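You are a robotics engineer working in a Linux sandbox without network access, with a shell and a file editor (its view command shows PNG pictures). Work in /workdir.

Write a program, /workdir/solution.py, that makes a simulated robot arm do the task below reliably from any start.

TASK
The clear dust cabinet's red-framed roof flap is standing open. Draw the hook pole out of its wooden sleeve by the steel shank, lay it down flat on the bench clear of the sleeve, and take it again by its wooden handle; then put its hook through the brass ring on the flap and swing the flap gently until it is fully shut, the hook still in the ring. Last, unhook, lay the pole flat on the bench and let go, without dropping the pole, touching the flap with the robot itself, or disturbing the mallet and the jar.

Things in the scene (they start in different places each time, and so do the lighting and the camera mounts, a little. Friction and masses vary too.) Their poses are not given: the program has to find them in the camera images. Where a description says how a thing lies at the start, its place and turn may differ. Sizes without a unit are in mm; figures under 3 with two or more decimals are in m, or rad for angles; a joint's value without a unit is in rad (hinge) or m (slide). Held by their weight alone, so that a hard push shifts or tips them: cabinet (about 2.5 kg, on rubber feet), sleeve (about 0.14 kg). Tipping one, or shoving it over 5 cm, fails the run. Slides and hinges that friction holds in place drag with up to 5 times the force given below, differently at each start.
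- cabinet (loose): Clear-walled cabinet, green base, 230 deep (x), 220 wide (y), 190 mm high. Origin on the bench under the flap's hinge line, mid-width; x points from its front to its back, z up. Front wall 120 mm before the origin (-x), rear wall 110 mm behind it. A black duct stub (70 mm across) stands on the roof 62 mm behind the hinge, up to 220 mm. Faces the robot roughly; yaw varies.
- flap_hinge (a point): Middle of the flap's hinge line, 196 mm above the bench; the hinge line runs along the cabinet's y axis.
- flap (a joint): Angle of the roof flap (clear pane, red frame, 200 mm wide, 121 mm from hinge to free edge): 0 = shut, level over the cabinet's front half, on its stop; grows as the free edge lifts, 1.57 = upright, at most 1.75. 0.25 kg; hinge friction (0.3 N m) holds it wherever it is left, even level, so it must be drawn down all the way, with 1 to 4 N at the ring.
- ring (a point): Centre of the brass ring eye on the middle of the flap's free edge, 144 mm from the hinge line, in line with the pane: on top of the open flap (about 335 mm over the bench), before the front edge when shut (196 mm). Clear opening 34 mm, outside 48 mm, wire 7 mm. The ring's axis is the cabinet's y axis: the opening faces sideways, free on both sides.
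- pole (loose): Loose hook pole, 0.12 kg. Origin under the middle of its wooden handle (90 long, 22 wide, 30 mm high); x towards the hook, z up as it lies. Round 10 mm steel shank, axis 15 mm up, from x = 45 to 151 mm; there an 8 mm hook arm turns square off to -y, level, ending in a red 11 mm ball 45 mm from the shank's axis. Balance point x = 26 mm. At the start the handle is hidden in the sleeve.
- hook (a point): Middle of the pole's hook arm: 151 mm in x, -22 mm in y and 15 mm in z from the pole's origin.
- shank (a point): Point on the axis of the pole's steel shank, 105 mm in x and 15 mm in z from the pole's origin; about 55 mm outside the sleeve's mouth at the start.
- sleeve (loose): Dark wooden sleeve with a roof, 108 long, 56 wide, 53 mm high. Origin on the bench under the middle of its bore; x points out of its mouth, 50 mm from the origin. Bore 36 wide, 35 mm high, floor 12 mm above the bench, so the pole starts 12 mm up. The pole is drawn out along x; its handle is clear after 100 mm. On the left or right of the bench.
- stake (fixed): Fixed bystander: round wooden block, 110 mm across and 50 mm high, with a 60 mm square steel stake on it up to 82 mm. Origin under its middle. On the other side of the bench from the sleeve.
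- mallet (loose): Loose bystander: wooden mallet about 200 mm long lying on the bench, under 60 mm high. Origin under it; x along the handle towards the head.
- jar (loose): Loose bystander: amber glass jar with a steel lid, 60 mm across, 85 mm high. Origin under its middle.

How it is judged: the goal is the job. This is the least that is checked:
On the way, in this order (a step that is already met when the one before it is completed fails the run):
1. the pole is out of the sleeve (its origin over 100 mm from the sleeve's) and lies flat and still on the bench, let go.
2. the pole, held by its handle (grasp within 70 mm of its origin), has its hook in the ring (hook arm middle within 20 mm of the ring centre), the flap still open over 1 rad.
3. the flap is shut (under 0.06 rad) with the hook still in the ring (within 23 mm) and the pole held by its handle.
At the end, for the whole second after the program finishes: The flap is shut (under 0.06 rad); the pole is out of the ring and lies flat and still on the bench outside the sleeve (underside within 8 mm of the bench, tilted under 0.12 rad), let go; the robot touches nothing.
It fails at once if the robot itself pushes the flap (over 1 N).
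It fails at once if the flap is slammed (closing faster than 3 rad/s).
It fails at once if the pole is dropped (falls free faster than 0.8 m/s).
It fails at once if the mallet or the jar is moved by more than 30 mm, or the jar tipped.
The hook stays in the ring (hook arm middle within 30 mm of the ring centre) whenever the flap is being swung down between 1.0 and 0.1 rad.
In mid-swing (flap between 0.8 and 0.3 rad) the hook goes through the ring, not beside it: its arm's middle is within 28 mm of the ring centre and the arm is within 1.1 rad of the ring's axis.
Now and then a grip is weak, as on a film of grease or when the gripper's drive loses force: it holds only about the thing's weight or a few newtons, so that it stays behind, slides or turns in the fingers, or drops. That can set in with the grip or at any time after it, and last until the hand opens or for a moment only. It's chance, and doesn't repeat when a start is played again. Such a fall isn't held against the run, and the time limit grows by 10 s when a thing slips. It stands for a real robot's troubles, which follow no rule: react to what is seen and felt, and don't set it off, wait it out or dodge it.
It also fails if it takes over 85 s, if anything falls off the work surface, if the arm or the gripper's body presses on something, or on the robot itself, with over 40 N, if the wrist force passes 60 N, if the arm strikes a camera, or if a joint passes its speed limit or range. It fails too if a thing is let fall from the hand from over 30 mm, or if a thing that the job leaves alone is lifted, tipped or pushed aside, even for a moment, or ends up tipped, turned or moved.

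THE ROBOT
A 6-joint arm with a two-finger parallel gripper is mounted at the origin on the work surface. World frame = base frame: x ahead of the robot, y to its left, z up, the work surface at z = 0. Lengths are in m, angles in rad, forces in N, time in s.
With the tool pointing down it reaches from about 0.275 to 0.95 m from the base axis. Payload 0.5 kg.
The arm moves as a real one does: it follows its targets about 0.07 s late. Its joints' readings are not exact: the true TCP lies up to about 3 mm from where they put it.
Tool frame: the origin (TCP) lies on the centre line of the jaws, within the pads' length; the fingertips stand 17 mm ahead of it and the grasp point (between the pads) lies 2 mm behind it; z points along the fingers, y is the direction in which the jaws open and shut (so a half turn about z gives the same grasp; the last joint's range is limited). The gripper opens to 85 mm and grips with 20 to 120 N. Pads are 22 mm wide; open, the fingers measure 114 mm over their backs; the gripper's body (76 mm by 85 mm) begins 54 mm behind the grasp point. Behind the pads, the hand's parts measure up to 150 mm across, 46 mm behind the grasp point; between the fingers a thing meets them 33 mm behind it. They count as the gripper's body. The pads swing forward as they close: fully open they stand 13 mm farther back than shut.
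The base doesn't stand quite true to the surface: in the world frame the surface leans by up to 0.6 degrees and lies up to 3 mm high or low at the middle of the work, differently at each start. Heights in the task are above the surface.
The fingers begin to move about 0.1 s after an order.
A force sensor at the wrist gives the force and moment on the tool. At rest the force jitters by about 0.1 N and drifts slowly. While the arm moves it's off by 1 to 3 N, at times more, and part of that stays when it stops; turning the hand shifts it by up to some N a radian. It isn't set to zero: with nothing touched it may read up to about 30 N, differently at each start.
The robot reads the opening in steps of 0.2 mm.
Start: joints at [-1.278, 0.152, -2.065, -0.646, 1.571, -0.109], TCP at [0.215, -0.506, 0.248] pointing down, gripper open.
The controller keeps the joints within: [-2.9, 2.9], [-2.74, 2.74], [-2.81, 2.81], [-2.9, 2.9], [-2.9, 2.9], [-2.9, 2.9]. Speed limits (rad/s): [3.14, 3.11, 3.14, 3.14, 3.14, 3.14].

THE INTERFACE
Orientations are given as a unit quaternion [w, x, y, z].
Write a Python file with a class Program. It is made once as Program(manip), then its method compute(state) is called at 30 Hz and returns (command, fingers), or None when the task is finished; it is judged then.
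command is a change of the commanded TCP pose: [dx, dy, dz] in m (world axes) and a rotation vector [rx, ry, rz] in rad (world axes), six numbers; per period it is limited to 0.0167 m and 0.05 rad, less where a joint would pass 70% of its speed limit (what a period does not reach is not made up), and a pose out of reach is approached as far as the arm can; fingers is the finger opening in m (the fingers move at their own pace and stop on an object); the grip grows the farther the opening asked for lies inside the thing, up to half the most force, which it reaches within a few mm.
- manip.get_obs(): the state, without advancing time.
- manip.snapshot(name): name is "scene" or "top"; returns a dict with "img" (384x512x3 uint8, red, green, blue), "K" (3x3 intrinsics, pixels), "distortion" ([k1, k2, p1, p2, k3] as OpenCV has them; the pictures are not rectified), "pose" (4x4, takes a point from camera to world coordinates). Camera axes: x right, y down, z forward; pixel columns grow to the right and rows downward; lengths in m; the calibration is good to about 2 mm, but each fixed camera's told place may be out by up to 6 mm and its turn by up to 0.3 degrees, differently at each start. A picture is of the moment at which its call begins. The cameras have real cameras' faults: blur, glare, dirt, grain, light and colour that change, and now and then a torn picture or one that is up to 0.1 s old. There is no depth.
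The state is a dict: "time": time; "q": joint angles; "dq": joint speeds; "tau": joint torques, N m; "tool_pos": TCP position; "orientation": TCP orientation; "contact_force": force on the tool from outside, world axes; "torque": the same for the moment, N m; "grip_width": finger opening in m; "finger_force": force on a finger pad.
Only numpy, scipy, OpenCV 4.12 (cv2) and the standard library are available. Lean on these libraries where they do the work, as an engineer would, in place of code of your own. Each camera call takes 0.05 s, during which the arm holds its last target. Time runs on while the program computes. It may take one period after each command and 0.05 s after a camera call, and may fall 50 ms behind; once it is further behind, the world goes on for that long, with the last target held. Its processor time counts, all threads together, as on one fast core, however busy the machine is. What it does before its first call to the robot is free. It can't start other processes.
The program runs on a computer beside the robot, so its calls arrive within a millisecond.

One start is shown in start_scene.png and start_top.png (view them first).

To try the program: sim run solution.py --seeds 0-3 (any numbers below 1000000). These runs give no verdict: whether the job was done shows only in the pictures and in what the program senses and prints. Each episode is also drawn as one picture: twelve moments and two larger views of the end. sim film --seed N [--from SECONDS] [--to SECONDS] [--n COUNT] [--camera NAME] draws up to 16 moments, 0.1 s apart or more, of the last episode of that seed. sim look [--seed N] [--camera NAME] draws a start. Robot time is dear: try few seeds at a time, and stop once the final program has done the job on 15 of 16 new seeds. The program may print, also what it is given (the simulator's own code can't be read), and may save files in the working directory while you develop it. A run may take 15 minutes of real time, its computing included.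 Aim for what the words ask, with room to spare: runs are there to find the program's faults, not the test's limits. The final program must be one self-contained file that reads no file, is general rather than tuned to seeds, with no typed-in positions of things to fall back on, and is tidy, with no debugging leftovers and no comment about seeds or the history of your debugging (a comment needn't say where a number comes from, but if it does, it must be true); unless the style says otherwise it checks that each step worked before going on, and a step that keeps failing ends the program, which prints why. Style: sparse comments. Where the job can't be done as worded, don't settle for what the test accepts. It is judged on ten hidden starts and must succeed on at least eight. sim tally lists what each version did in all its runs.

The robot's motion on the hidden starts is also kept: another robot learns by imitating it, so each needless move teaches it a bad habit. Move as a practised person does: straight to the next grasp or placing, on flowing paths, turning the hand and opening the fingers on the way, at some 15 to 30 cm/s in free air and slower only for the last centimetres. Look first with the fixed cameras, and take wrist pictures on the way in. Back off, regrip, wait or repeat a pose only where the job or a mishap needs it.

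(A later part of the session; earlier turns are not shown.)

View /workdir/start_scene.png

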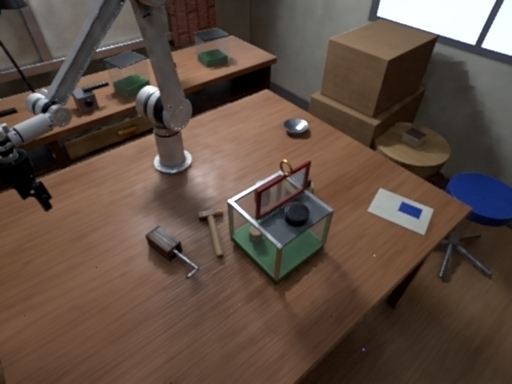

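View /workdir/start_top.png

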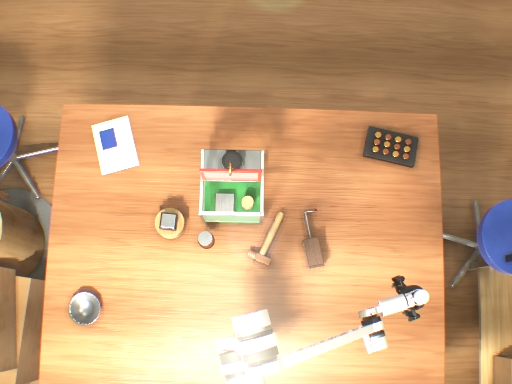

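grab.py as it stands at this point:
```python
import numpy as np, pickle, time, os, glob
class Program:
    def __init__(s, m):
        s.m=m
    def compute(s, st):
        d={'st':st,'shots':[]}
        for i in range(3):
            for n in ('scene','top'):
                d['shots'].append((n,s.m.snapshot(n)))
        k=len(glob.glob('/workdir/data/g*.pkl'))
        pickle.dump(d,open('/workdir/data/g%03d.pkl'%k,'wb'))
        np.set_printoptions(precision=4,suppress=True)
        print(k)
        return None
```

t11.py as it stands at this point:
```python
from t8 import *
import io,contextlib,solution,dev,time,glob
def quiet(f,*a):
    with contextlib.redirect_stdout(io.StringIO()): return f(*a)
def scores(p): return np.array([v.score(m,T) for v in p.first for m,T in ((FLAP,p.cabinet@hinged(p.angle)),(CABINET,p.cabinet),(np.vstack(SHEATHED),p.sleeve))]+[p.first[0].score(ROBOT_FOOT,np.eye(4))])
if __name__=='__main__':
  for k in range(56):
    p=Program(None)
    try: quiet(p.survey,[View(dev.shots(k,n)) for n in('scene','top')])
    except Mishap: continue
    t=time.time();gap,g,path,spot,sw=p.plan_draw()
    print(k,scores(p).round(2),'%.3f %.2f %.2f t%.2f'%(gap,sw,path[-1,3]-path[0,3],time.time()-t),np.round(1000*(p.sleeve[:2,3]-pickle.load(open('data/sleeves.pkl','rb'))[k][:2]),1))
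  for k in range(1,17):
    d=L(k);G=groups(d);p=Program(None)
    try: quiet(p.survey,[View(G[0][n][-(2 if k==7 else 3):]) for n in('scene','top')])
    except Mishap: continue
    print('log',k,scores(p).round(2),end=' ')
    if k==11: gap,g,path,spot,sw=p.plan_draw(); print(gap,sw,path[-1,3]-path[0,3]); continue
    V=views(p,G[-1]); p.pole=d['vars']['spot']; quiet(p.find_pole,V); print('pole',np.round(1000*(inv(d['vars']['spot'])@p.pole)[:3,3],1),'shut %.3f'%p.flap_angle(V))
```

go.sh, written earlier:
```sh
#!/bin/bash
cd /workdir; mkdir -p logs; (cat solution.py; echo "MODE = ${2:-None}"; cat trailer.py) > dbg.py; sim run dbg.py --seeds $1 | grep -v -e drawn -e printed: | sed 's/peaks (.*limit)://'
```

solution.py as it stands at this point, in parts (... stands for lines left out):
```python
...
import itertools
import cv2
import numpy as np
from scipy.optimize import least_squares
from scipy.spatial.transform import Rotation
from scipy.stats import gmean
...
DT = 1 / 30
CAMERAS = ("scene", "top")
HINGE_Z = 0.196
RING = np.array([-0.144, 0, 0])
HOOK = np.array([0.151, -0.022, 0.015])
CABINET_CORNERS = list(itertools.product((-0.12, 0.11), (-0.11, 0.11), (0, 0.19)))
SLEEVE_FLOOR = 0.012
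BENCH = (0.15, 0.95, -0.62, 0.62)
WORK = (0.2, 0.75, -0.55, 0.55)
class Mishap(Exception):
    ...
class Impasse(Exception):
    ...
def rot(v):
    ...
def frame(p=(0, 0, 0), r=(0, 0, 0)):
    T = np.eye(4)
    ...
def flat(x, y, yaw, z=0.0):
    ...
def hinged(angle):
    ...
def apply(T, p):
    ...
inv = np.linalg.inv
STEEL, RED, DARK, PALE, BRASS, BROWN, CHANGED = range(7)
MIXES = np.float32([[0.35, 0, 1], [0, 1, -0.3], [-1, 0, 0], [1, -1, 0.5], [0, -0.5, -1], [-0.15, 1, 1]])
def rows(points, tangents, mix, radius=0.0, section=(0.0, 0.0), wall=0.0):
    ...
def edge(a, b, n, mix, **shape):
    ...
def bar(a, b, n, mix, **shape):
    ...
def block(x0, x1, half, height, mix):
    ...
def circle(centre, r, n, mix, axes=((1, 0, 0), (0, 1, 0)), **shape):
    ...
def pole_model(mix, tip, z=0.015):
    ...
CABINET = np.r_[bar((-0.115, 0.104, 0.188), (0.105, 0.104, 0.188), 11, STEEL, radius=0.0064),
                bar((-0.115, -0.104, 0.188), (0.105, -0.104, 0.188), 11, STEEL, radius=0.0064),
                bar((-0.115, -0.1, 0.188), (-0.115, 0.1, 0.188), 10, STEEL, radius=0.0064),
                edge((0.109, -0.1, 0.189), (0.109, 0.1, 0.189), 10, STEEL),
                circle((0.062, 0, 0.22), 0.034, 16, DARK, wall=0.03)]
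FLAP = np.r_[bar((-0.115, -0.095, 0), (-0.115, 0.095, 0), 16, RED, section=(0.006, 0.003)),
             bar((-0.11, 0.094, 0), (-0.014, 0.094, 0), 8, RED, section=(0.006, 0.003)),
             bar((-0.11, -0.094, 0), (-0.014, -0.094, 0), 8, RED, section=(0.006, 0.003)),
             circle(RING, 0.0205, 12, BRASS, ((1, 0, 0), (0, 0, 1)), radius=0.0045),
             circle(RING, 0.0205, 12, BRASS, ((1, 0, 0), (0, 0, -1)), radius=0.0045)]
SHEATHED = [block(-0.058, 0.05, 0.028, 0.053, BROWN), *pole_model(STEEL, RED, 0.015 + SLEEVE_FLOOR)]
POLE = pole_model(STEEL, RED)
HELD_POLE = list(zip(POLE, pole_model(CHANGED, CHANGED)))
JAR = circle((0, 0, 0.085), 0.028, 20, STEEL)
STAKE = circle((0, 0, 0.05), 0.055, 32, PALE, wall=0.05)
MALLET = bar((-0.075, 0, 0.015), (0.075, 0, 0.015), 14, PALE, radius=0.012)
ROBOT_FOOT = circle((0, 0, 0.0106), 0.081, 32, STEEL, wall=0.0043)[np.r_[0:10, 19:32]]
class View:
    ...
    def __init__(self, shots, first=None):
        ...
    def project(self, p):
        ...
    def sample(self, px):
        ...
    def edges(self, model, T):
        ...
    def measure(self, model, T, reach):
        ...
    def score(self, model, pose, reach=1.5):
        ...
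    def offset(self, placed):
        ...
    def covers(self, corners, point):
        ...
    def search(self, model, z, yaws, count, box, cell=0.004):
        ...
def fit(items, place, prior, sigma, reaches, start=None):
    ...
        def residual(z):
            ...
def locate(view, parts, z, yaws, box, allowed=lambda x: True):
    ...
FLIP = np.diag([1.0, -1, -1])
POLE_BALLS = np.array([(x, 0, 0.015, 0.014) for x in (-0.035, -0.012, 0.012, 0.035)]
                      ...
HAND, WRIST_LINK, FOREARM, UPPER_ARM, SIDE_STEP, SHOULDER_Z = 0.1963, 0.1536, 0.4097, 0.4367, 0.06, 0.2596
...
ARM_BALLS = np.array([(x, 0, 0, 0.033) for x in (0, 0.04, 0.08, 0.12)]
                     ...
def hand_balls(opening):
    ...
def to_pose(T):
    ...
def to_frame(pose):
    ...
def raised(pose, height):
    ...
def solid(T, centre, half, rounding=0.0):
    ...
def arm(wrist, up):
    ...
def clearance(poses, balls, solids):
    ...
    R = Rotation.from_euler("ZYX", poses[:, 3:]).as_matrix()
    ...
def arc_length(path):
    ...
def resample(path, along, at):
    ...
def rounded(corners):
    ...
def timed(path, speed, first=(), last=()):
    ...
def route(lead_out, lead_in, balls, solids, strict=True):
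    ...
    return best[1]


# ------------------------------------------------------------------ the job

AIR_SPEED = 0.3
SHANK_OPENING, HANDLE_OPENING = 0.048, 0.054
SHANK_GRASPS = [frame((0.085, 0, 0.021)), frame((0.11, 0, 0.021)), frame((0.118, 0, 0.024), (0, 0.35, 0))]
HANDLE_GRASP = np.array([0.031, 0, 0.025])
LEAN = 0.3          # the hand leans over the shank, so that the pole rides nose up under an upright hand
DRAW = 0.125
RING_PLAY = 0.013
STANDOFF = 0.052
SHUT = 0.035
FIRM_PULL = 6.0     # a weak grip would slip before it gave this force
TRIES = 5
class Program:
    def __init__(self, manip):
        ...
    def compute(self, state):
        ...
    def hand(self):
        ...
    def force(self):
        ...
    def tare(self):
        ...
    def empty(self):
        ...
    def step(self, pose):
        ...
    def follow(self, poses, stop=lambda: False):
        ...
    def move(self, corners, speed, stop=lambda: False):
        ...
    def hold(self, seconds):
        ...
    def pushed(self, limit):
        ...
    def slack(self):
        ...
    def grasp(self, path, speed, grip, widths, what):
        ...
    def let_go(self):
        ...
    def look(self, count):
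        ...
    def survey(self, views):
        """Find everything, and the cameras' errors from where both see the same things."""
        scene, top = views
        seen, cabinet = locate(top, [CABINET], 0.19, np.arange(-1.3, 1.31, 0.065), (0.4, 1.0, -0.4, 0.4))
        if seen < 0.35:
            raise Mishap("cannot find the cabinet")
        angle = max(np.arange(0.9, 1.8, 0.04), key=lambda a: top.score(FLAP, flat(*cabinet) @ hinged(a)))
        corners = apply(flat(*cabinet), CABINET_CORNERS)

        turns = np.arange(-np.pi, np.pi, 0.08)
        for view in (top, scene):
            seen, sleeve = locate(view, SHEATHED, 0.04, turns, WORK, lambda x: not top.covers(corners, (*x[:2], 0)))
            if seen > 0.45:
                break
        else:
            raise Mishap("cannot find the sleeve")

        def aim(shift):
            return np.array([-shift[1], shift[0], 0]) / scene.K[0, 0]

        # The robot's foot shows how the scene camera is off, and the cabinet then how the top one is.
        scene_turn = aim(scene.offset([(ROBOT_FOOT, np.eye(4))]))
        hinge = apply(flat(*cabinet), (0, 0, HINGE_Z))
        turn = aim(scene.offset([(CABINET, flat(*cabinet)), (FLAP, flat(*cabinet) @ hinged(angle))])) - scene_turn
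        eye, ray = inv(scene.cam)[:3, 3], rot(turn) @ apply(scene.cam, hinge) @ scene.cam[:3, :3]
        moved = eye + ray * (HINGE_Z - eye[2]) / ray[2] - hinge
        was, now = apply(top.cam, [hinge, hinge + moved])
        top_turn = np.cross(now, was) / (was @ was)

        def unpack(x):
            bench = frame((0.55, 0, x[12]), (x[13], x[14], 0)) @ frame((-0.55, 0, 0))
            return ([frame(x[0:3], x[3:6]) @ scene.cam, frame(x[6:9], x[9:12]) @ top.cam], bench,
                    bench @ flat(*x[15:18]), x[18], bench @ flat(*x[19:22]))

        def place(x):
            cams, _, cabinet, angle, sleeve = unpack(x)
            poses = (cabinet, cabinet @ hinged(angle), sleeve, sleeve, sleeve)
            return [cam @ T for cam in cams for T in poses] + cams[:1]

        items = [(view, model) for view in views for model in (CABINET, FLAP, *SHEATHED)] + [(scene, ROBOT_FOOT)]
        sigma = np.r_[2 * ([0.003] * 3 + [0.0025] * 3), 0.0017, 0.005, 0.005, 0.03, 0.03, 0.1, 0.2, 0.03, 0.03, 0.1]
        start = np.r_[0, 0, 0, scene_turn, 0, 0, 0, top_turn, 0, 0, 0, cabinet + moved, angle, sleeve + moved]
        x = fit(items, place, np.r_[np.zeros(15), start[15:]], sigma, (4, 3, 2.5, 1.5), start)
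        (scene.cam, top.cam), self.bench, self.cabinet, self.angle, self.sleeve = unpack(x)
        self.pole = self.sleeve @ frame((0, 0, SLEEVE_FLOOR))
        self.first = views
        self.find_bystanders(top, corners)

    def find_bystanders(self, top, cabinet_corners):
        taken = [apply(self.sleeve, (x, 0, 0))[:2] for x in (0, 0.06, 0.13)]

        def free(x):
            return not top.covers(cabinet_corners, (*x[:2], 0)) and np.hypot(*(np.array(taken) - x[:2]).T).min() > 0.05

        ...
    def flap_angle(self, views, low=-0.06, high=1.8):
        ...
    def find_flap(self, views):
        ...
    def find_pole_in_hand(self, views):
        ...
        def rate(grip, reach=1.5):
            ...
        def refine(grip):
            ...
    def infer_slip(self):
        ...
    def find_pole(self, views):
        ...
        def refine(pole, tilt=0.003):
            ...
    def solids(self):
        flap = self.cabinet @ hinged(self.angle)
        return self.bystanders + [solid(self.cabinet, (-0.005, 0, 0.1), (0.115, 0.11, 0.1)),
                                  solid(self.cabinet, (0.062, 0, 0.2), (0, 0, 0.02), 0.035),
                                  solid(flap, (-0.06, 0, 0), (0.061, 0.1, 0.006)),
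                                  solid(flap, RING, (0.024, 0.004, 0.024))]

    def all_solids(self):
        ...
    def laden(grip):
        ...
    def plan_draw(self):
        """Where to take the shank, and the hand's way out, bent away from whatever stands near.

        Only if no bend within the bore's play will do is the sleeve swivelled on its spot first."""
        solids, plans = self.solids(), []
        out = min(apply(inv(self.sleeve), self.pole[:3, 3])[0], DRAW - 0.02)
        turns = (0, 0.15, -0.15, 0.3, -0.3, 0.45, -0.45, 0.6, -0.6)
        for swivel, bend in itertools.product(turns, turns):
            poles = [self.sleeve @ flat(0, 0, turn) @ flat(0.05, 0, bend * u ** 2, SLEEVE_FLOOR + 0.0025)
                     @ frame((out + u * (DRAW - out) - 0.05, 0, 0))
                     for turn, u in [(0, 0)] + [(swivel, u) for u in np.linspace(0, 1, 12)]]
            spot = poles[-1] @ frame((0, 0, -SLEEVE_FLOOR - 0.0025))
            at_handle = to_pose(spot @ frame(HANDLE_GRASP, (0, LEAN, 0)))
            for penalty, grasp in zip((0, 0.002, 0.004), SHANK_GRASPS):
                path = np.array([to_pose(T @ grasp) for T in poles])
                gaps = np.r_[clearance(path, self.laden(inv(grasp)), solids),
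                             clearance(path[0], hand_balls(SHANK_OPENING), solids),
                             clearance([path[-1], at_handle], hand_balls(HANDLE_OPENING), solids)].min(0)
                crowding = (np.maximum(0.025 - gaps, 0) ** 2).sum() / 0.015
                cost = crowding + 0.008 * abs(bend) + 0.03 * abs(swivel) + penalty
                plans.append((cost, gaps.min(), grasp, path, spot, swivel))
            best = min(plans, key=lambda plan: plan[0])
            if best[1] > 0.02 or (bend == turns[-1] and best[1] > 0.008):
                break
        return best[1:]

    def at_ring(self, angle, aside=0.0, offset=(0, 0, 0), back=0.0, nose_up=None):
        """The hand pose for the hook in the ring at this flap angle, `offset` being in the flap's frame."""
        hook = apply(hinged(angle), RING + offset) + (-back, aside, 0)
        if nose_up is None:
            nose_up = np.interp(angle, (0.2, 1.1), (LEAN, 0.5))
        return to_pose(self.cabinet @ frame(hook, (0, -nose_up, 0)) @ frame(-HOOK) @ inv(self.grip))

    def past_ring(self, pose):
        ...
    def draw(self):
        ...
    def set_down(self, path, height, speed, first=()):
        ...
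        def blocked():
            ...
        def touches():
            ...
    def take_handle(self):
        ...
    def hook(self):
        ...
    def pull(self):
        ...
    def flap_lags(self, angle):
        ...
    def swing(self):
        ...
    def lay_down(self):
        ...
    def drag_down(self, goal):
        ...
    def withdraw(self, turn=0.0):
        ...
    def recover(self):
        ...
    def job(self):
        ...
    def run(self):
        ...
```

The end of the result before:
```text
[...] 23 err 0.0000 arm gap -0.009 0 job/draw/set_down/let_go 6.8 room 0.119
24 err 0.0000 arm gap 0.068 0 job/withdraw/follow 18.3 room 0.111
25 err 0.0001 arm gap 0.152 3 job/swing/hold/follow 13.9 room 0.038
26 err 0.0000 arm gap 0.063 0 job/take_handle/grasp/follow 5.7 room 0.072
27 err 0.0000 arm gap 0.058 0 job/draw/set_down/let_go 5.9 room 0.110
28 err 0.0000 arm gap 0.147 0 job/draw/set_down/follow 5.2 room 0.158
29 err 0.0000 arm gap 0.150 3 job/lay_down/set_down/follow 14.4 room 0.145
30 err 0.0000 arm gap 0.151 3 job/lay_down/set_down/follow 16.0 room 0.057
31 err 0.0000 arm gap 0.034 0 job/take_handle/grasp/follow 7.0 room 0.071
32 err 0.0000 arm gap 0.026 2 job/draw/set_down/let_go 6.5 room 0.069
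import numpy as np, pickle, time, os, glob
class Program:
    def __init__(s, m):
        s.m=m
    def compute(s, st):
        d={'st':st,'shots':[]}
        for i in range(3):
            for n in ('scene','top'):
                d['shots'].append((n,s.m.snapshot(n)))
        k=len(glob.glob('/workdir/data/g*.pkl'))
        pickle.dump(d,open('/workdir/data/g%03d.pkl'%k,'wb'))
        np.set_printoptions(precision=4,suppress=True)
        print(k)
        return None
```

```bash
cd /workdir && sim run grab.py --seeds 300 | head -5; python - <<'E'
s=open('solution.py').read()
def r(a,b):
    global s
    assert s.count(a)==1,a
    s=s.replace(a,b)
r("""SHANK_GRASPS = [frame((0.085, 0, 0.021)), frame((0.11, 0, 0.021)), frame((0.118, 0, 0.024), (0, 0.35, 0))]
""","""SHANK_GRASPS = [frame((0.085, 0, 0.021)), frame((0.11, 0, 0.021)),
                frame((0.085, 0, 0.024), (0, 0.35, 0)), frame((0.118, 0, 0.024), (0, 0.35, 0))]
""")
r("zip((0, 0.002, 0.004), SHANK_GRASPS)","zip((0, 0.002, 0.002, 0.004), SHANK_GRASPS)")
r("clearance([path[-1], at_handle], hand_balls","clearance([to_pose(spot @ grasp), at_handle], hand_balls")
open('solution.py','w').write(s)
E
cat > t20.py <<'E'
from t11 import *
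P=pickle.load(open('ps.pkl','rb'))
if 56 not in P:
    p=Program(None); quiet(p.survey,[View(dev.shots(56,n)) for n in('scene','top')]); P[56]={a:getattr(p,a) for a in('bench','cabinet','angle','sleeve','pole','bystanders')}
    for k in range(1,33):
        try: p,G=quiet(prog,k)
        except Exception: continue
        P[100+k]={a:getattr(p,a) for a in('bench','cabinet','angle','sleeve','pole','bystanders')}
    pickle.dump(P,open('ps.pkl','wb'))
st=dev.load(0)['st']; none=np.array([[0,0,0,-1.]])
def check(k,v,force=False):
    p=Program(None); vars(p).update(v); a0=p.angle
    t=time.time(); gap,grasp,path,spot,sw=p.plan_draw(); t=time.time()-t
    p.state=st; p.pose=to_pose(p.hand()); goal=to_pose(p.pole@grasp)
    try:
        t1=time.time(); a=route([p.pose],[raised(goal, 0.11), goal], hand_balls(SHANK_OPENING),p.all_solids()); t1=time.time()-t1
        G=frame(HANDLE_GRASP,(0,LEAN,0)); p.pose=h=to_pose(spot@G); p.grip=inv(G); dn=to_pose(spot@grasp)
        e=rounded([dn,raised((dn+h)/2,.02),h])
        b=route([p.pose,raised(p.pose, 0.12)], [*p.past_ring(h),p.at_ring(p.angle, STANDOFF,back=.035)],p.laden(p.grip),p.all_solids())
        armg=[clearance(x,none,p.solids())[:,1:].min() for x in (a,path,e,b)]
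        cb=clearance(b,p.laden(p.grip),p.solids()).min(); ca=clearance(a,hand_balls(.048),p.solids()).min(); p.angle=0
        t2=time.time(); c=route([p.at_ring(0, .042),p.at_ring(0,.07,back=.03),*p.past_ring(h)],[raised(h,.13),raised(h,.02)],p.laden(p.grip),p.all_solids()); t2=time.time()-t2
        armg.append(clearance(c,none,p.solids())[:,1:].min())
    except Impasse as x: print(k,'IMPASSE gap %.3f'%gap); return
    cl=[ca,cb,clearance(c[12:],p.laden(p.grip),p.solids()).min()]
    if force or gap<.02 or sw or min(cl)<.012 or min(armg)<.02 or grasp[0,2]: print(k,'gap %.3f along %.3f lean %.2f sw %.2f turn %.2f t %.2f %.2f %.2f'%(gap,grasp[0,3],grasp[0,2],sw,path[-1,3]-path[0,3],t,t1,t2),np.array(cl),'arm',np.array(armg),'L %.2f %.2f %.2f'%tuple(arc_length(x)[-1] for x in(a,b,c)))
if __name__=='__main__':
  for k,v in P.items(): check(k,v)
E
export OMP_NUM_THREADS=1 OPENBLAS_NUM_THREADS=1; python t20.py
```

```text
seed 300: ran (1.6 s)
  peaks (forces smoothed over 0.04 s; joint_speed as a share of its limit): {'wrist_N': 0.02, 'joint_speed': 0.0}
  printed:
    56
1 run
0 gap 0.027 along 0.085 lean 0.34 sw 0.00 turn 0.60 t 0.14 0.02 0.08 [0.036 0.021 0.017] arm [0.053 0.027 0.036 0.046 0.061] L 0.97 0.44 0.50
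3 gap 0.015 along 0.110 lean 0.00 sw 0.15 turn 0.45 t 0.31 0.00 0.07 [0.014 0.021 0.031] arm [0.092 0.037 0.031 0.061 0.072] L 0.85 0.37 0.41
4 gap 0.027 along 0.085 lean 0.34 sw 0.00 turn 0.15 t 0.04 0.03 0.07 [0.029 0.021 0.03 ] arm [0.072 0.027 0.029 0.039 0.055] L 0.90 0.43 0.45
14 gap 0.027 along 0.085 lean 0.34 sw 0.00 turn -0.15 t 0.06 0.01 0.08 [0.042 0.02  0.015] arm [0.042 0.029 0.027 0.027 0.044] L 0.69 0.54 0.61
19 gap 0.013 along 0.085 lean 0.00 sw 0.00 turn -0.60 t 0.16 0.00 0.02 [0.083 0.02  0.026] arm [0.129 0.053 0.068 0.069 0.075] L 0.58 0.48 0.48
24 gap 0.018 along 0.118 lean 0.34 sw 0.00 turn 0.30 t 0.15 0.03 0.06 [0.017 0.021 0.02 ] arm [0.05  0.029 0.024 0.04  0.054] L 0.92 0.42 0.43
32 gap 0.022 along 0.085 lean 0.34 sw 0.00 turn 0.00 t 0.02 0.01 0.07 [0.056 0.021 0.025] arm [0.075 0.035 0.022 0.03  0.046] L 1.02 0.40 0.44
33 gap 0.023 along 0.085 lean 0.34 sw 0.00 turn 0.00 t 0.02 0.01 0.06 [0.034 0.021 0.019] arm [0.076 0.037 0.023 0.032 0.047] L 0.99 0.46 0.43
55 gap 0.014 along 0.085 lean 0.00 sw 0.00 turn 0.45 t 0.14 0.01 0.04 [0.049 0.021 0.023] arm [0.108 0.061 0.057 0.066 0.067] L 0.96 0.40 0.38
56 gap 0.022 along 0.085 lean 0.34 sw 0.30 turn 0.90 t 0.59 0.23 0.04 [0.013 0.021 0.019] arm [0.024 0.022 0.054 0.054 0.068] L 1.08 0.46 0.47
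101 gap 0.027 along 0.085 lean 0.34 sw 0.00 turn 0.15 t 0.02 0.03 0.07 [0.029 0.021 0.03 ] arm [0.072 0.027 0.029 0.039 0.055] L 0.90 0.43 0.45
108 gap 0.027 along 0.085 lean 0.34 sw 0.00 turn -0.15 t 0.05 0.00 0.08 [0.042 0.02  0.015] arm [0.042 0.029 0.027 0.027 0.044] L 0.69 0.54 0.61
111 gap 0.023 along 0.085 lean 0.00 sw -0.30 turn -0.90 t 0.71 0.01 0.02 [0.069 0.02  0.026] arm [0.112 0.055 0.07  0.076 0.085] L 0.66 0.50 0.52
115 gap 0.018 along 0.085 lean 0.00 sw 0.00 turn -0.60 t 0.13 0.01 0.11 [0.048 0.02  0.026] arm [0.059 0.034 0.06  0.074 0.086] L 0.68 0.61 0.72
118 gap 0.023 along 0.085 lean 0.00 sw -0.30 turn -0.90 t 0.80 0.01 0.02 [0.069 0.02  0.026] arm [0.112 0.055 0.07  0.076 0.085] L 0.66 0.50 0.52
120 gap 0.030 along 0.085 lean 0.34 sw 0.00 turn 0.15 t 0.03 0.02 0.07 [0.048 0.021 0.027] arm [0.055 0.036 0.03  0.03  0.047] L 0.96 0.42 0.46
122 gap 0.012 along 0.118 lean 0.34 sw 0.00 turn 0.15 t 0.15 0.01 0.07 [0.011 0.021 0.031] arm [0.077 0.036 0.037 0.067 0.079] L 0.91 0.47 0.51
123 gap 0.030 along 0.085 lean 0.34 sw 0.00 turn 0.15 t 0.04 0.02 0.08 [0.048 0.021 0.027] arm [0.055 0.036 0.03  0.03  0.047] L 0.96 0.42 0.46
131 gap 0.005 along 0.118 lean 0.34 sw 0.00 turn 0.00 t 1.58 0.00 0.14 [0.004 0.02  0.025] arm [0.069 0.026 0.026 0.051 0.063] L 0.71 0.60 0.69
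132 gap 0.005 along 0.118 lean 0.34 sw 0.00 turn 0.00 t 1.65 0.01 0.16 [0.004 0.02  0.025] arm [0.069 0.026 0.026 0.051 0.063] L 0.71 0.60 0.69
```

```bash
cd /workdir && cat > t21.py <<'E'
from t20 import *
import sys
for k in map(int,sys.argv[1:]):
  p=Program(None); vars(p).update(P[k]); solids=p.solids(); nb=len(p.bystanders); print(k,'angle',p.angle,(inv(p.cabinet)@p.sleeve)[:2,[0,3]].T.ravel())
  for bend in (0,.3,.6):
    poles=[p.sleeve@flat(.05,0,bend*u**2,SLEEVE_FLOOR+.0025)@frame((u*DRAW-.05,0,0)) for u in np.linspace(0,1,12)]
    spot=poles[-1]@frame((0,0,-SLEEVE_FLOOR-.0025))
    for lean in (.3,.5): print(' bend',bend,'handle',lean,clearance(to_pose(spot@frame(HANDLE_GRASP,(0,lean,0))),hand_balls(.054),solids)[0,1:])
    for al,lean in ((.085,0),(.085,.35),(.085,.55),(.075,.55)):
        g=frame((al,0,.024 if lean else .021),(0,lean,0)); path=np.array([to_pose(T@g) for T in poles+[spot]])
        G=clearance(path,p.laden(inv(g)),solids)[:,1:]; print('   ',al,lean,G.min(0),G.argmin(0))
E
export OMP_NUM_THREADS=1 OPENBLAS_NUM_THREADS=1; python t21.py 56 3
```

```text
56 angle 1.548064267716215 [ 0.994 -0.112 -0.205  0.216]
 bend 0 handle 0.3 [0.478 0.144 0.308 0.332 0.012 0.073 0.029 0.05 ]
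 bend 0 handle 0.5 [ 0.485  0.144  0.317  0.357  0.013  0.043 -0.01   0.019]
    0.085 0 [ 0.467  0.076  0.288  0.295 -0.019  0.075  0.037  0.063] [12  0 12  0 12 12 11 11]
    0.085 0.35 [ 0.479  0.091  0.311  0.325  0.011  0.024 -0.028  0.003] [12  0 12  0 12 12 11 11]
    0.085 0.55 [ 0.488  0.099  0.325  0.344  0.01   0.009 -0.041 -0.002] [12  0 12  0 12 12 12 11]
    0.075 0.55 [ 0.487  0.091  0.323  0.341  0.011  0.012 -0.039 -0.002] [12  0 12  0 11 12  9 11]
 bend 0.3 handle 0.3 [0.523 0.161 0.347 0.373 0.018 0.086 0.021 0.065]
 bend 0.3 handle 0.5 [ 0.539  0.169  0.367  0.402  0.029  0.07  -0.02   0.055]
    0.085 0 [ 0.483  0.076  0.31   0.295 -0.019  0.087  0.03   0.076] [ 4  0  5  0 12 12 11 11]
    0.085 0.35 [ 0.489  0.091  0.323  0.325  0.021  0.058 -0.035  0.033] [ 2  0  2  0 12 12 11  8]
    0.085 0.55 [ 0.493  0.099  0.327  0.344  0.023  0.049 -0.037  0.018] [1 0 1 0 2 8 8 6]
    0.075 0.55 [ 0.493  0.091  0.328  0.341  0.023  0.053 -0.038  0.022] [1 0 1 0 3 8 8 6]
 bend 0.6 handle 0.3 [0.563 0.173 0.385 0.403 0.024 0.118 0.033 0.099]
 bend 0.6 handle 0.5 [0.587 0.189 0.413 0.429 0.046 0.116 0.022 0.104]
    0.085 0 [ 0.485  0.076  0.312  0.295 -0.015  0.109  0.04   0.093] [ 3  0  3  0 12  9 11  9]
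    0.085 0.35 [ 0.489  0.091  0.323  0.325  0.024  0.077 -0.012  0.046] [1 0 1 0 2 7 9 6]
    0.085 0.55 [ 0.493  0.099  0.328  0.344  0.023  0.06  -0.039  0.027] [0 0 0 0 1 6 7 5]
    0.075 0.55 [ 0.493  0.091  0.328  0.341  0.024  0.065 -0.029  0.031] [1 0 1 0 2 6 7 5]
3 angle 1.2716301411783966 [ 0.996 -0.085 -0.315  0.176]
 bend 0 handle 0.3 [ 0.344  0.066  0.123  0.2   -0.001  0.14   0.046  0.12 ]
 bend 0 handle 0.5 [ 0.352  0.066  0.123  0.201 -0.012  0.111  0.02   0.077]
    0.085 0 [ 0.329  0.002  0.13   0.142 -0.021  0.148  0.05   0.121] [12  0  7  0 11 11 11 11]
    0.085 0.35 [ 0.345  0.013  0.13   0.155 -0.023  0.096  0.005  0.058] [12  0  5  0 12 12 11 11]
    0.085 0.55 [ 0.358  0.02   0.128  0.161 -0.024  0.075  0.002  0.017] [12  0  4  0 11 12 12 11]
    0.075 0.55 [ 0.356  0.013  0.128  0.154 -0.023  0.08   0.002  0.025] [12  0  5  0 11 12 12 11]
 bend 0.3 handle 0.3 [0.384 0.091 0.161 0.219 0.019 0.181 0.085 0.123]
 bend 0.3 handle 0.5 [0.402 0.09  0.165 0.227 0.02  0.165 0.078 0.09 ]
    0.085 0 [0.348 0.002 0.135 0.142 0.004 0.184 0.084 0.139] [ 5  0  3  0  4 10 10 11]
    0.085 0.35 [ 0.358  0.013  0.133  0.155 -0.001  0.145  0.047  0.078] [ 2  0  3  0  7  7  7 11]
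    0.085 0.55 [ 0.362  0.02   0.13   0.161 -0.004  0.119  0.02   0.052] [ 1  0  2  0  6 12 11  9]
    0.075 0.55 [ 0.363  0.013  0.131  0.154 -0.001  0.125  0.029  0.057] [ 1  0  3  0  7 12 11  9]
 bend 0.6 handle 0.3 [0.422 0.112 0.2   0.23  0.058 0.219 0.135 0.148]
 bend 0.6 handle 0.5 [0.448 0.111 0.205 0.249 0.05  0.194 0.095 0.13 ]
    0.085 0 [0.351 0.002 0.136 0.142 0.01  0.204 0.104 0.157] [ 4  0  0  0  4  7  8 10]
    0.085 0.35 [0.359 0.013 0.134 0.155 0.009 0.159 0.06  0.099] [1 0 2 0 6 5 5 8]
    0.085 0.55 [0.362 0.02  0.131 0.16  0.004 0.133 0.04  0.069] [1 0 2 4 1 4 4 7]
    0.075 0.55 [0.363 0.013 0.132 0.154 0.006 0.14  0.046 0.075] [1 0 2 0 2 4 4 7]
```

```bash
cd /workdir && python - <<'E'
s=open('solution.py').read()
def r(a,b):
    global s
    assert s.count(a)==1,a
    s=s.replace(a,b)
r("""SHANK_GRASPS = [frame((0.085, 0, 0.021)), frame((0.11, 0, 0.021)),
                frame((0.085, 0, 0.024), (0, 0.35, 0)), frame((0.118, 0, 0.024), (0, 0.35, 0))]
""","""SHANK_GRASPS = [frame((along, 0, 0.021 + 0.009 * lean), (0, lean, 0))
                for along, lean in ((0.085, 0), (0.11, 0), (0.085, 0.2), (0.085, 0.35), (0.118, 0.35))]
""")
r("solid(self.cabinet, (-0.005, 0, 0.1), (0.115, 0.11, 0.1))","solid(self.cabinet, (-0.005, 0, 0), (0.115, 0.11, 0.195))")
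a=s.index("        solids, plans = self.solids(), []"); b=s.index("    def at_ring(")
s=s[:a]+'''        def crowding(gaps):
            return (np.maximum(0.025 - gaps, 0) ** 2).sum() / 0.015

        solids, best = self.solids(), (np.inf,)
        at_shank = clearance([to_pose(self.pole @ grasp) for grasp in SHANK_GRASPS], hand_balls(SHANK_OPENING), solids)
        out = min(apply(inv(self.sleeve), self.pole[:3, 3])[0], DRAW - 0.02)
        turns = (0, 0.15, -0.15, 0.3, -0.3, 0.45, -0.45, 0.6, -0.6)
        for swivel, bend in itertools.product(turns, turns):
            poles = [self.sleeve @ flat(0, 0, turn) @ flat(0.05, 0, bend * u ** 2, SLEEVE_FLOOR + 0.0025)
                     @ frame((out + u * (DRAW - out) - 0.05, 0, 0))
                     for turn, u in [(0, 0)] + [(swivel, u) for u in np.linspace(0, 1, 12)]]
            spot = poles[-1] @ frame((0, 0, -SLEEVE_FLOOR - 0.0025))
            at_handle = to_pose(spot @ frame(HANDLE_GRASP, (0, LEAN, 0)))
            for rank, (grasp, gaps) in enumerate(zip(SHANK_GRASPS, at_shank)):
                cost = 0.008 * abs(bend) + 0.03 * abs(swivel) + 0.001 * rank
                if cost + crowding(gaps) < best[0]:
                    path = np.array([to_pose(T @ grasp) for T in poles])
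                    gaps = np.r_[[gaps], clearance(path, self.laden(inv(grasp)), solids),
                                 clearance([to_pose(spot @ grasp), at_handle], hand_balls(HANDLE_OPENING), solids)]
                    plan = (cost + crowding(gaps.min(0)), gaps.min(), grasp, path, spot, swivel)
                    best = min(best, plan, key=lambda plan: plan[0])
            if best[1] > 0.02 or (bend == turns[-1] and best[1] > 0.008):
                break
        return best[1:]

'''+s[b:]
open('solution.py','w').write(s)
E
export OMP_NUM_THREADS=1 OPENBLAS_NUM_THREADS=1; python t20.py
cat > t22.py <<'E'
from t20 import *
rel=np.array([np.r_[(inv(v['cabinet'])@v['sleeve'])[:2,3], v['sleeve'][:2,3], v['cabinet'][:2,3],np.arctan2(v['cabinet'][1,0],v['cabinet'][0,0]),np.arctan2(v['sleeve'][1,0],v['sleeve'][0,0]),v['angle']] for v in P.values()])
print(rel.min(0),rel.max(0)); print(np.sort(np.hypot(*rel[:,:2].T))[:12])
dmin=np.hypot(*rel[:,:2].T).min()
rng=np.random.default_rng(0); V=list(P.values()); n=0
while n<300:
    a,b=rng.integers(len(V),size=2); v=dict(V[a],cabinet=V[b]['cabinet'],angle=V[b]['angle'],bystanders=[])
    if np.linalg.norm((v['cabinet']-v['sleeve'])[:2,3])<dmin: continue
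    n+=1; check('%d/%d'%(a,b),v)
E
python t22.py | awk 'NR<4 || /IMPASSE/ || $3<0.016 || $9!=0'
```

```text
0 gap 0.024 along 0.085 lean 0.20 sw 0.00 turn 0.45 t 0.11 0.01 0.06 [0.032 0.021 0.018] arm [0.07  0.028 0.024 0.037 0.053] L 0.96 0.48 0.50
3 gap 0.014 along 0.110 lean 0.00 sw 0.15 turn 0.45 t 0.22 0.01 0.07 [0.014 0.021 0.031] arm [0.094 0.039 0.033 0.064 0.072] L 0.85 0.37 0.41
4 gap 0.024 along 0.085 lean 0.20 sw 0.00 turn 0.15 t 0.04 0.01 0.06 [0.024 0.021 0.03 ] arm [0.092 0.04  0.032 0.043 0.059] L 0.90 0.43 0.45
14 gap 0.031 along 0.085 lean 0.34 sw 0.00 turn -0.15 t 0.05 0.01 0.09 [0.045 0.02  0.015] arm [0.045 0.033 0.031 0.031 0.046] L 0.69 0.51 0.61
19 gap 0.013 along 0.085 lean 0.00 sw 0.00 turn -0.60 t 0.18 0.01 0.02 [0.083 0.02  0.026] arm [0.13  0.055 0.069 0.07  0.077] L 0.58 0.48 0.48
21 gap 0.022 along 0.118 lean 0.34 sw 0.00 turn 0.00 t 0.02 0.26 0.07 [0.009 0.021 0.026] arm [0.061 0.027 0.027 0.036 0.047] L 1.11 0.41 0.42
24 gap 0.017 along 0.118 lean 0.34 sw 0.00 turn 0.30 t 0.06 0.02 0.05 [0.017 0.021 0.02 ] arm [0.052 0.029 0.029 0.044 0.054] L 0.92 0.42 0.43
32 gap 0.027 along 0.085 lean 0.34 sw 0.00 turn -0.00 t 0.02 0.01 0.04 [0.059 0.021 0.021] arm [0.078 0.04  0.027 0.034 0.046] L 1.02 0.40 0.39
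33 gap 0.028 along 0.085 lean 0.34 sw 0.00 turn 0.00 t 0.02 0.01 0.07 [0.037 0.021 0.019] arm [0.078 0.042 0.028 0.036 0.047] L 0.99 0.40 0.43
55 gap 0.014 along 0.085 lean 0.00 sw 0.00 turn 0.45 t 0.15 0.01 0.04 [0.049 0.021 0.023] arm [0.108 0.063 0.059 0.069 0.067] L 0.96 0.40 0.38
56 gap 0.011 along 0.085 lean 0.20 sw 0.00 turn 0.60 t 0.16 0.23 0.04 [0.016 0.021 0.018] arm [0.026 0.011 0.021 0.028 0.044] L 1.07 0.46 0.44
101 gap 0.024 along 0.085 lean 0.20 sw 0.00 turn 0.15 t 0.03 0.01 0.06 [0.024 0.021 0.03 ] arm [0.092 0.04  0.032 0.043 0.059] L 0.90 0.43 0.45
108 gap 0.031 along 0.085 lean 0.34 sw 0.00 turn -0.15 t 0.05 0.01 0.09 [0.045 0.02  0.015] arm [0.045 0.033 0.031 0.031 0.046] L 0.69 0.51 0.61
111 gap 0.023 along 0.085 lean 0.00 sw -0.30 turn -0.90 t 0.73 0.01 0.02 [0.069 0.02  0.026] arm [0.113 0.057 0.071 0.079 0.087] L 0.66 0.50 0.52
115 gap 0.018 along 0.085 lean 0.00 sw 0.00 turn -0.60 t 0.10 0.00 0.09 [0.048 0.02  0.026] arm [0.061 0.037 0.061 0.074 0.088] L 0.68 0.61 0.72
118 gap 0.023 along 0.085 lean 0.00 sw -0.30 turn -0.90 t 0.73 0.00 0.02 [0.069 0.02  0.026] arm [0.113 0.057 0.071 0.079 0.087] L 0.66 0.50 0.52
120 gap 0.028 along 0.085 lean 0.20 sw 0.00 turn 0.15 t 0.03 0.01 0.04 [0.04  0.021 0.018] arm [0.072 0.031 0.028 0.034 0.05 ] L 0.94 0.40 0.42
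122 gap 0.011 along 0.118 lean 0.34 sw 0.00 turn 0.15 t 0.02 0.01 0.07 [0.011 0.021 0.033] arm [0.08  0.036 0.037 0.07  0.082] L 0.91 0.47 0.51
123 gap 0.028 along 0.085 lean 0.20 sw 0.00 turn 0.15 t 0.03 0.01 0.04 [0.04  0.021 0.018] arm [0.072 0.031 0.028 0.034 0.05 ] L 0.94 0.40 0.42
131 gap 0.004 along 0.118 lean 0.34 sw 0.00 turn -0.00 t 0.11 0.00 0.11 [0.004 0.02  0.02 ] arm [0.072 0.026 0.026 0.054 0.067] L 0.71 0.60 0.67
132 gap 0.004 along 0.118 lean 0.34 sw 0.00 turn -0.00 t 0.11 0.01 0.11 [0.004 0.02  0.02 ] arm [0.072 0.026 0.026 0.054 0.067] L 0.71 0.60 0.67
[-0.543 -0.528  0.299 -0.419  0.593 -0.164 -0.67  -0.773  1.231] [-0.051  0.537  0.542  0.427  0.743  0.149  0.482  0.779  1.661]
[0.287 0.289 0.298 0.3   0.314 0.324 0.327 0.327 0.333 0.339 0.34  0.344]
74/55 gap 0.028 along 0.085 lean 0.34 sw 0.00 turn 0.30 t 0.06 0.01 0.02 [0.028 0.021 0.021] arm [0.052 0.038 0.028 0.028 0.043] L 0.96 0.41 0.40
55/47 gap 0.009 along 0.085 lean 0.20 sw 0.00 turn 0.60 t 0.18 0.11 0.04 [0.024 0.021 0.016] arm [0.024 0.009 0.032 0.033 0.056] L 1.04 0.46 0.46
70/85 gap 0.020 along 0.085 lean 0.00 sw 0.15 turn 0.75 t 0.22 0.00 0.01 [0.064 0.021 0.032] arm [0.126 0.065 0.061 0.069 0.078] L 0.90 0.39 0.36
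82/56 gap 0.018 along 0.085 lean 0.00 sw -0.15 turn -0.75 t 0.29 0.00 0.01 [0.07  0.019 0.026] arm [0.109 0.059 0.085 0.09  0.098] L 0.60 0.50 0.49
82/7 gap 0.018 along 0.085 lean 0.00 sw 0.45 turn 1.05 t 0.56 0.00 0.01 [0.062 0.02  0.02 ] arm [0.108 0.101 0.13  0.13  0.087] L 0.60 0.51 0.46
4/31 gap 0.008 along 0.085 lean 0.00 sw 0.15 turn 0.30 t 0.22 0.01 0.03 [0.046 0.021 0.021] arm [0.092 0.05  0.045 0.057 0.056] L 0.89 0.38 0.37
72/65 gap 0.018 along 0.085 lean 0.00 sw 0.30 turn 0.90 t 0.52 0.01 0.02 [0.078 0.02  0.026] arm [0.113 0.098 0.126 0.126 0.078] L 0.66 0.52 0.50
35/43 gap 0.020 along 0.085 lean 0.00 sw -0.15 turn -0.75 t 0.35 0.00 0.01 [0.053 0.019 0.026] arm [0.092 0.07  0.107 0.11  0.113] L 0.51 0.52 0.52
16/9 gap 0.011 along 0.085 lean 0.00 sw 0.00 turn -0.60 t 0.07 0.00 0.00 [0.075 0.02  0.026] arm [0.117 0.056 0.081 0.085 0.091] L 0.54 0.50 0.48
18/77 gap 0.017 along 0.085 lean 0.00 sw -0.15 turn -0.75 t 0.19 0.00 0.03 [0.048 0.02  0.026] arm [0.078 0.052 0.076 0.086 0.095] L 0.58 0.53 0.59
74/48 gap 0.010 along 0.085 lean 0.20 sw 0.00 turn 0.60 t 0.07 0.01 0.03 [0.022 0.021 0.022] arm [0.046 0.028 0.022 0.03  0.045] L 0.96 0.41 0.46
55/29 gap 0.003 along 0.085 lean 0.00 sw 0.30 turn 0.75 t 0.73 0.00 0.03 [0.029 0.021 0.022] arm [0.071 0.014 0.005 0.031 0.042] L 0.93 0.40 0.40
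45/85 gap 0.015 along 0.085 lean 0.20 sw 0.15 turn 0.45 t 0.17 0.01 0.05 [0.015 0.021 0.021] arm [0.04  0.029 0.015 0.027 0.04 ] L 0.96 0.46 0.46
3/14 gap 0.010 along 0.085 lean 0.00 sw 0.45 turn 0.75 t 0.63 0.01 0.03 [0.032 0.021 0.028] arm [0.085 0.045 0.039 0.055 0.042] L 0.85 0.42 0.40
45/86 gap 0.015 along 0.085 lean 0.20 sw 0.15 turn 0.45 t 0.18 0.01 0.05 [0.015 0.021 0.021] arm [0.04  0.029 0.015 0.027 0.04 ] L 0.96 0.46 0.46
60/28 gap 0.014 along 0.085 lean 0.00 sw 0.15 turn 0.75 t 0.27 0.05 0.06 [0.028 0.021 0.012] arm [0.028 0.014 0.038 0.045 0.075] L 0.94 0.54 0.57
11/61 gap 0.016 along 0.085 lean 0.00 sw 0.15 turn 0.75 t 0.24 0.00 0.01 [0.085 0.021 0.027] arm [0.127 0.067 0.063 0.073 0.067] L 0.91 0.41 0.35
51/49 gap 0.013 along 0.085 lean 0.20 sw 0.00 turn 0.15 t 0.06 0.16 0.05 [0.006 0.019 0.012] arm [0.05  0.028 0.015 0.027 0.04 ] L 1.00 0.55 0.46
55/50 gap 0.019 along 0.085 lean 0.20 sw 0.30 turn 0.90 t 0.46 0.06 0.06 [0.019 0.021 0.027] arm [0.019 0.022 0.073 0.069 0.093] L 0.96 0.54 0.56
45/86 gap 0.015 along 0.085 lean 0.20 sw 0.15 turn 0.45 t 0.16 0.01 0.05 [0.015 0.021 0.021] arm [0.04  0.029 0.015 0.027 0.04 ] L 0.96 0.46 0.46
55/14 gap 0.015 along 0.085 lean 0.34 sw 0.15 turn 0.30 t 0.21 0.01 0.02 [0.019 0.021 0.025] arm [0.031 0.022 0.023 0.023 0.036] L 0.94 0.37 0.37
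```

```bash
cd /workdir && python - <<'E'
s=open('solution.py').read()
def r(a,b):
    global s
    assert s.count(a)==1,a
    s=s.replace(a,b)
r("""        at_shank = clearance([to_pose(self.pole @ grasp) for grasp in SHANK_GRASPS], hand_balls(SHANK_OPENING), solids)
""","""        at_shank = [clearance([raised(to_pose(self.pole @ grasp), up) for up in (0, 0.03, 0.06)],
                              hand_balls(SHANK_OPENING), solids).min(0) for grasp in SHANK_GRASPS]
""")
open('solution.py','w').write(s)
E
export OMP_NUM_THREADS=1 OPENBLAS_NUM_THREADS=1; python t20.py | head -14; ./go.sh 300
```

```text
0 gap 0.024 along 0.085 lean 0.20 sw 0.00 turn 0.45 t 0.08 0.00 0.04 [0.032 0.021 0.018] arm [0.07  0.028 0.024 0.037 0.053] L 0.96 0.48 0.50
3 gap 0.014 along 0.110 lean 0.00 sw 0.15 turn 0.45 t 0.14 0.00 0.05 [0.014 0.021 0.031] arm [0.094 0.039 0.033 0.064 0.072] L 0.85 0.37 0.41
4 gap 0.024 along 0.085 lean 0.20 sw 0.00 turn 0.15 t 0.03 0.01 0.05 [0.024 0.021 0.03 ] arm [0.092 0.04  0.032 0.043 0.059] L 0.90 0.43 0.45
14 gap 0.031 along 0.085 lean 0.34 sw 0.00 turn -0.15 t 0.05 0.01 0.08 [0.045 0.02  0.015] arm [0.045 0.033 0.031 0.031 0.046] L 0.69 0.51 0.61
19 gap 0.013 along 0.085 lean 0.00 sw 0.00 turn -0.60 t 0.12 0.00 0.02 [0.083 0.02  0.026] arm [0.13  0.055 0.069 0.07  0.077] L 0.58 0.48 0.48
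21 gap 0.022 along 0.118 lean 0.34 sw 0.00 turn 0.00 t 0.02 0.22 0.06 [0.009 0.021 0.026] arm [0.061 0.027 0.027 0.036 0.047] L 1.11 0.41 0.42
24 gap 0.017 along 0.118 lean 0.34 sw 0.00 turn 0.30 t 0.05 0.02 0.06 [0.017 0.021 0.02 ] arm [0.052 0.029 0.029 0.044 0.054] L 0.92 0.42 0.43
32 gap 0.027 along 0.085 lean 0.34 sw 0.00 turn -0.00 t 0.02 0.01 0.04 [0.059 0.021 0.021] arm [0.078 0.04  0.027 0.034 0.046] L 1.02 0.40 0.39
33 gap 0.028 along 0.085 lean 0.34 sw 0.00 turn 0.00 t 0.02 0.01 0.07 [0.037 0.021 0.019] arm [0.078 0.042 0.028 0.036 0.047] L 0.99 0.40 0.43
55 gap 0.014 along 0.085 lean 0.00 sw 0.00 turn 0.45 t 0.12 0.00 0.04 [0.049 0.021 0.023] arm [0.108 0.063 0.059 0.069 0.067] L 0.96 0.40 0.38
56 gap 0.011 along 0.085 lean 0.20 sw 0.00 turn 0.60 t 0.16 0.18 0.04 [0.016 0.021 0.018] arm [0.026 0.011 0.021 0.028 0.044] L 1.07 0.46 0.44
101 gap 0.024 along 0.085 lean 0.20 sw 0.00 turn 0.15 t 0.03 0.01 0.06 [0.024 0.021 0.03 ] arm [0.092 0.04  0.032 0.043 0.059] L 0.90 0.43 0.45
108 gap 0.031 along 0.085 lean 0.34 sw 0.00 turn -0.15 t 0.06 0.01 0.09 [0.045 0.02  0.015] arm [0.045 0.033 0.031 0.031 0.046] L 0.69 0.51 0.61
111 gap 0.023 along 0.085 lean 0.00 sw -0.30 turn -0.90 t 0.47 0.00 0.01 [0.069 0.02  0.026] arm [0.113 0.057 0.071 0.079 0.087] L 0.66 0.50 0.52
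seed 300: ran (63.25 s, 0.63 s of it while the program computed)
   {'wrist_N': 14.7, 'joint_speed': 0.41}
    /workdir/logs/r033.pkl
    16.8 s: the flap does not follow the hook
    28.1 s: the flap does not follow the hook
    39.3 s: the flap does not follow the hook
    50.5 s: the flap does not follow the hook
    61.8 s: the flap does not follow the hook
    giving up: the steps keep failing
1 run
```

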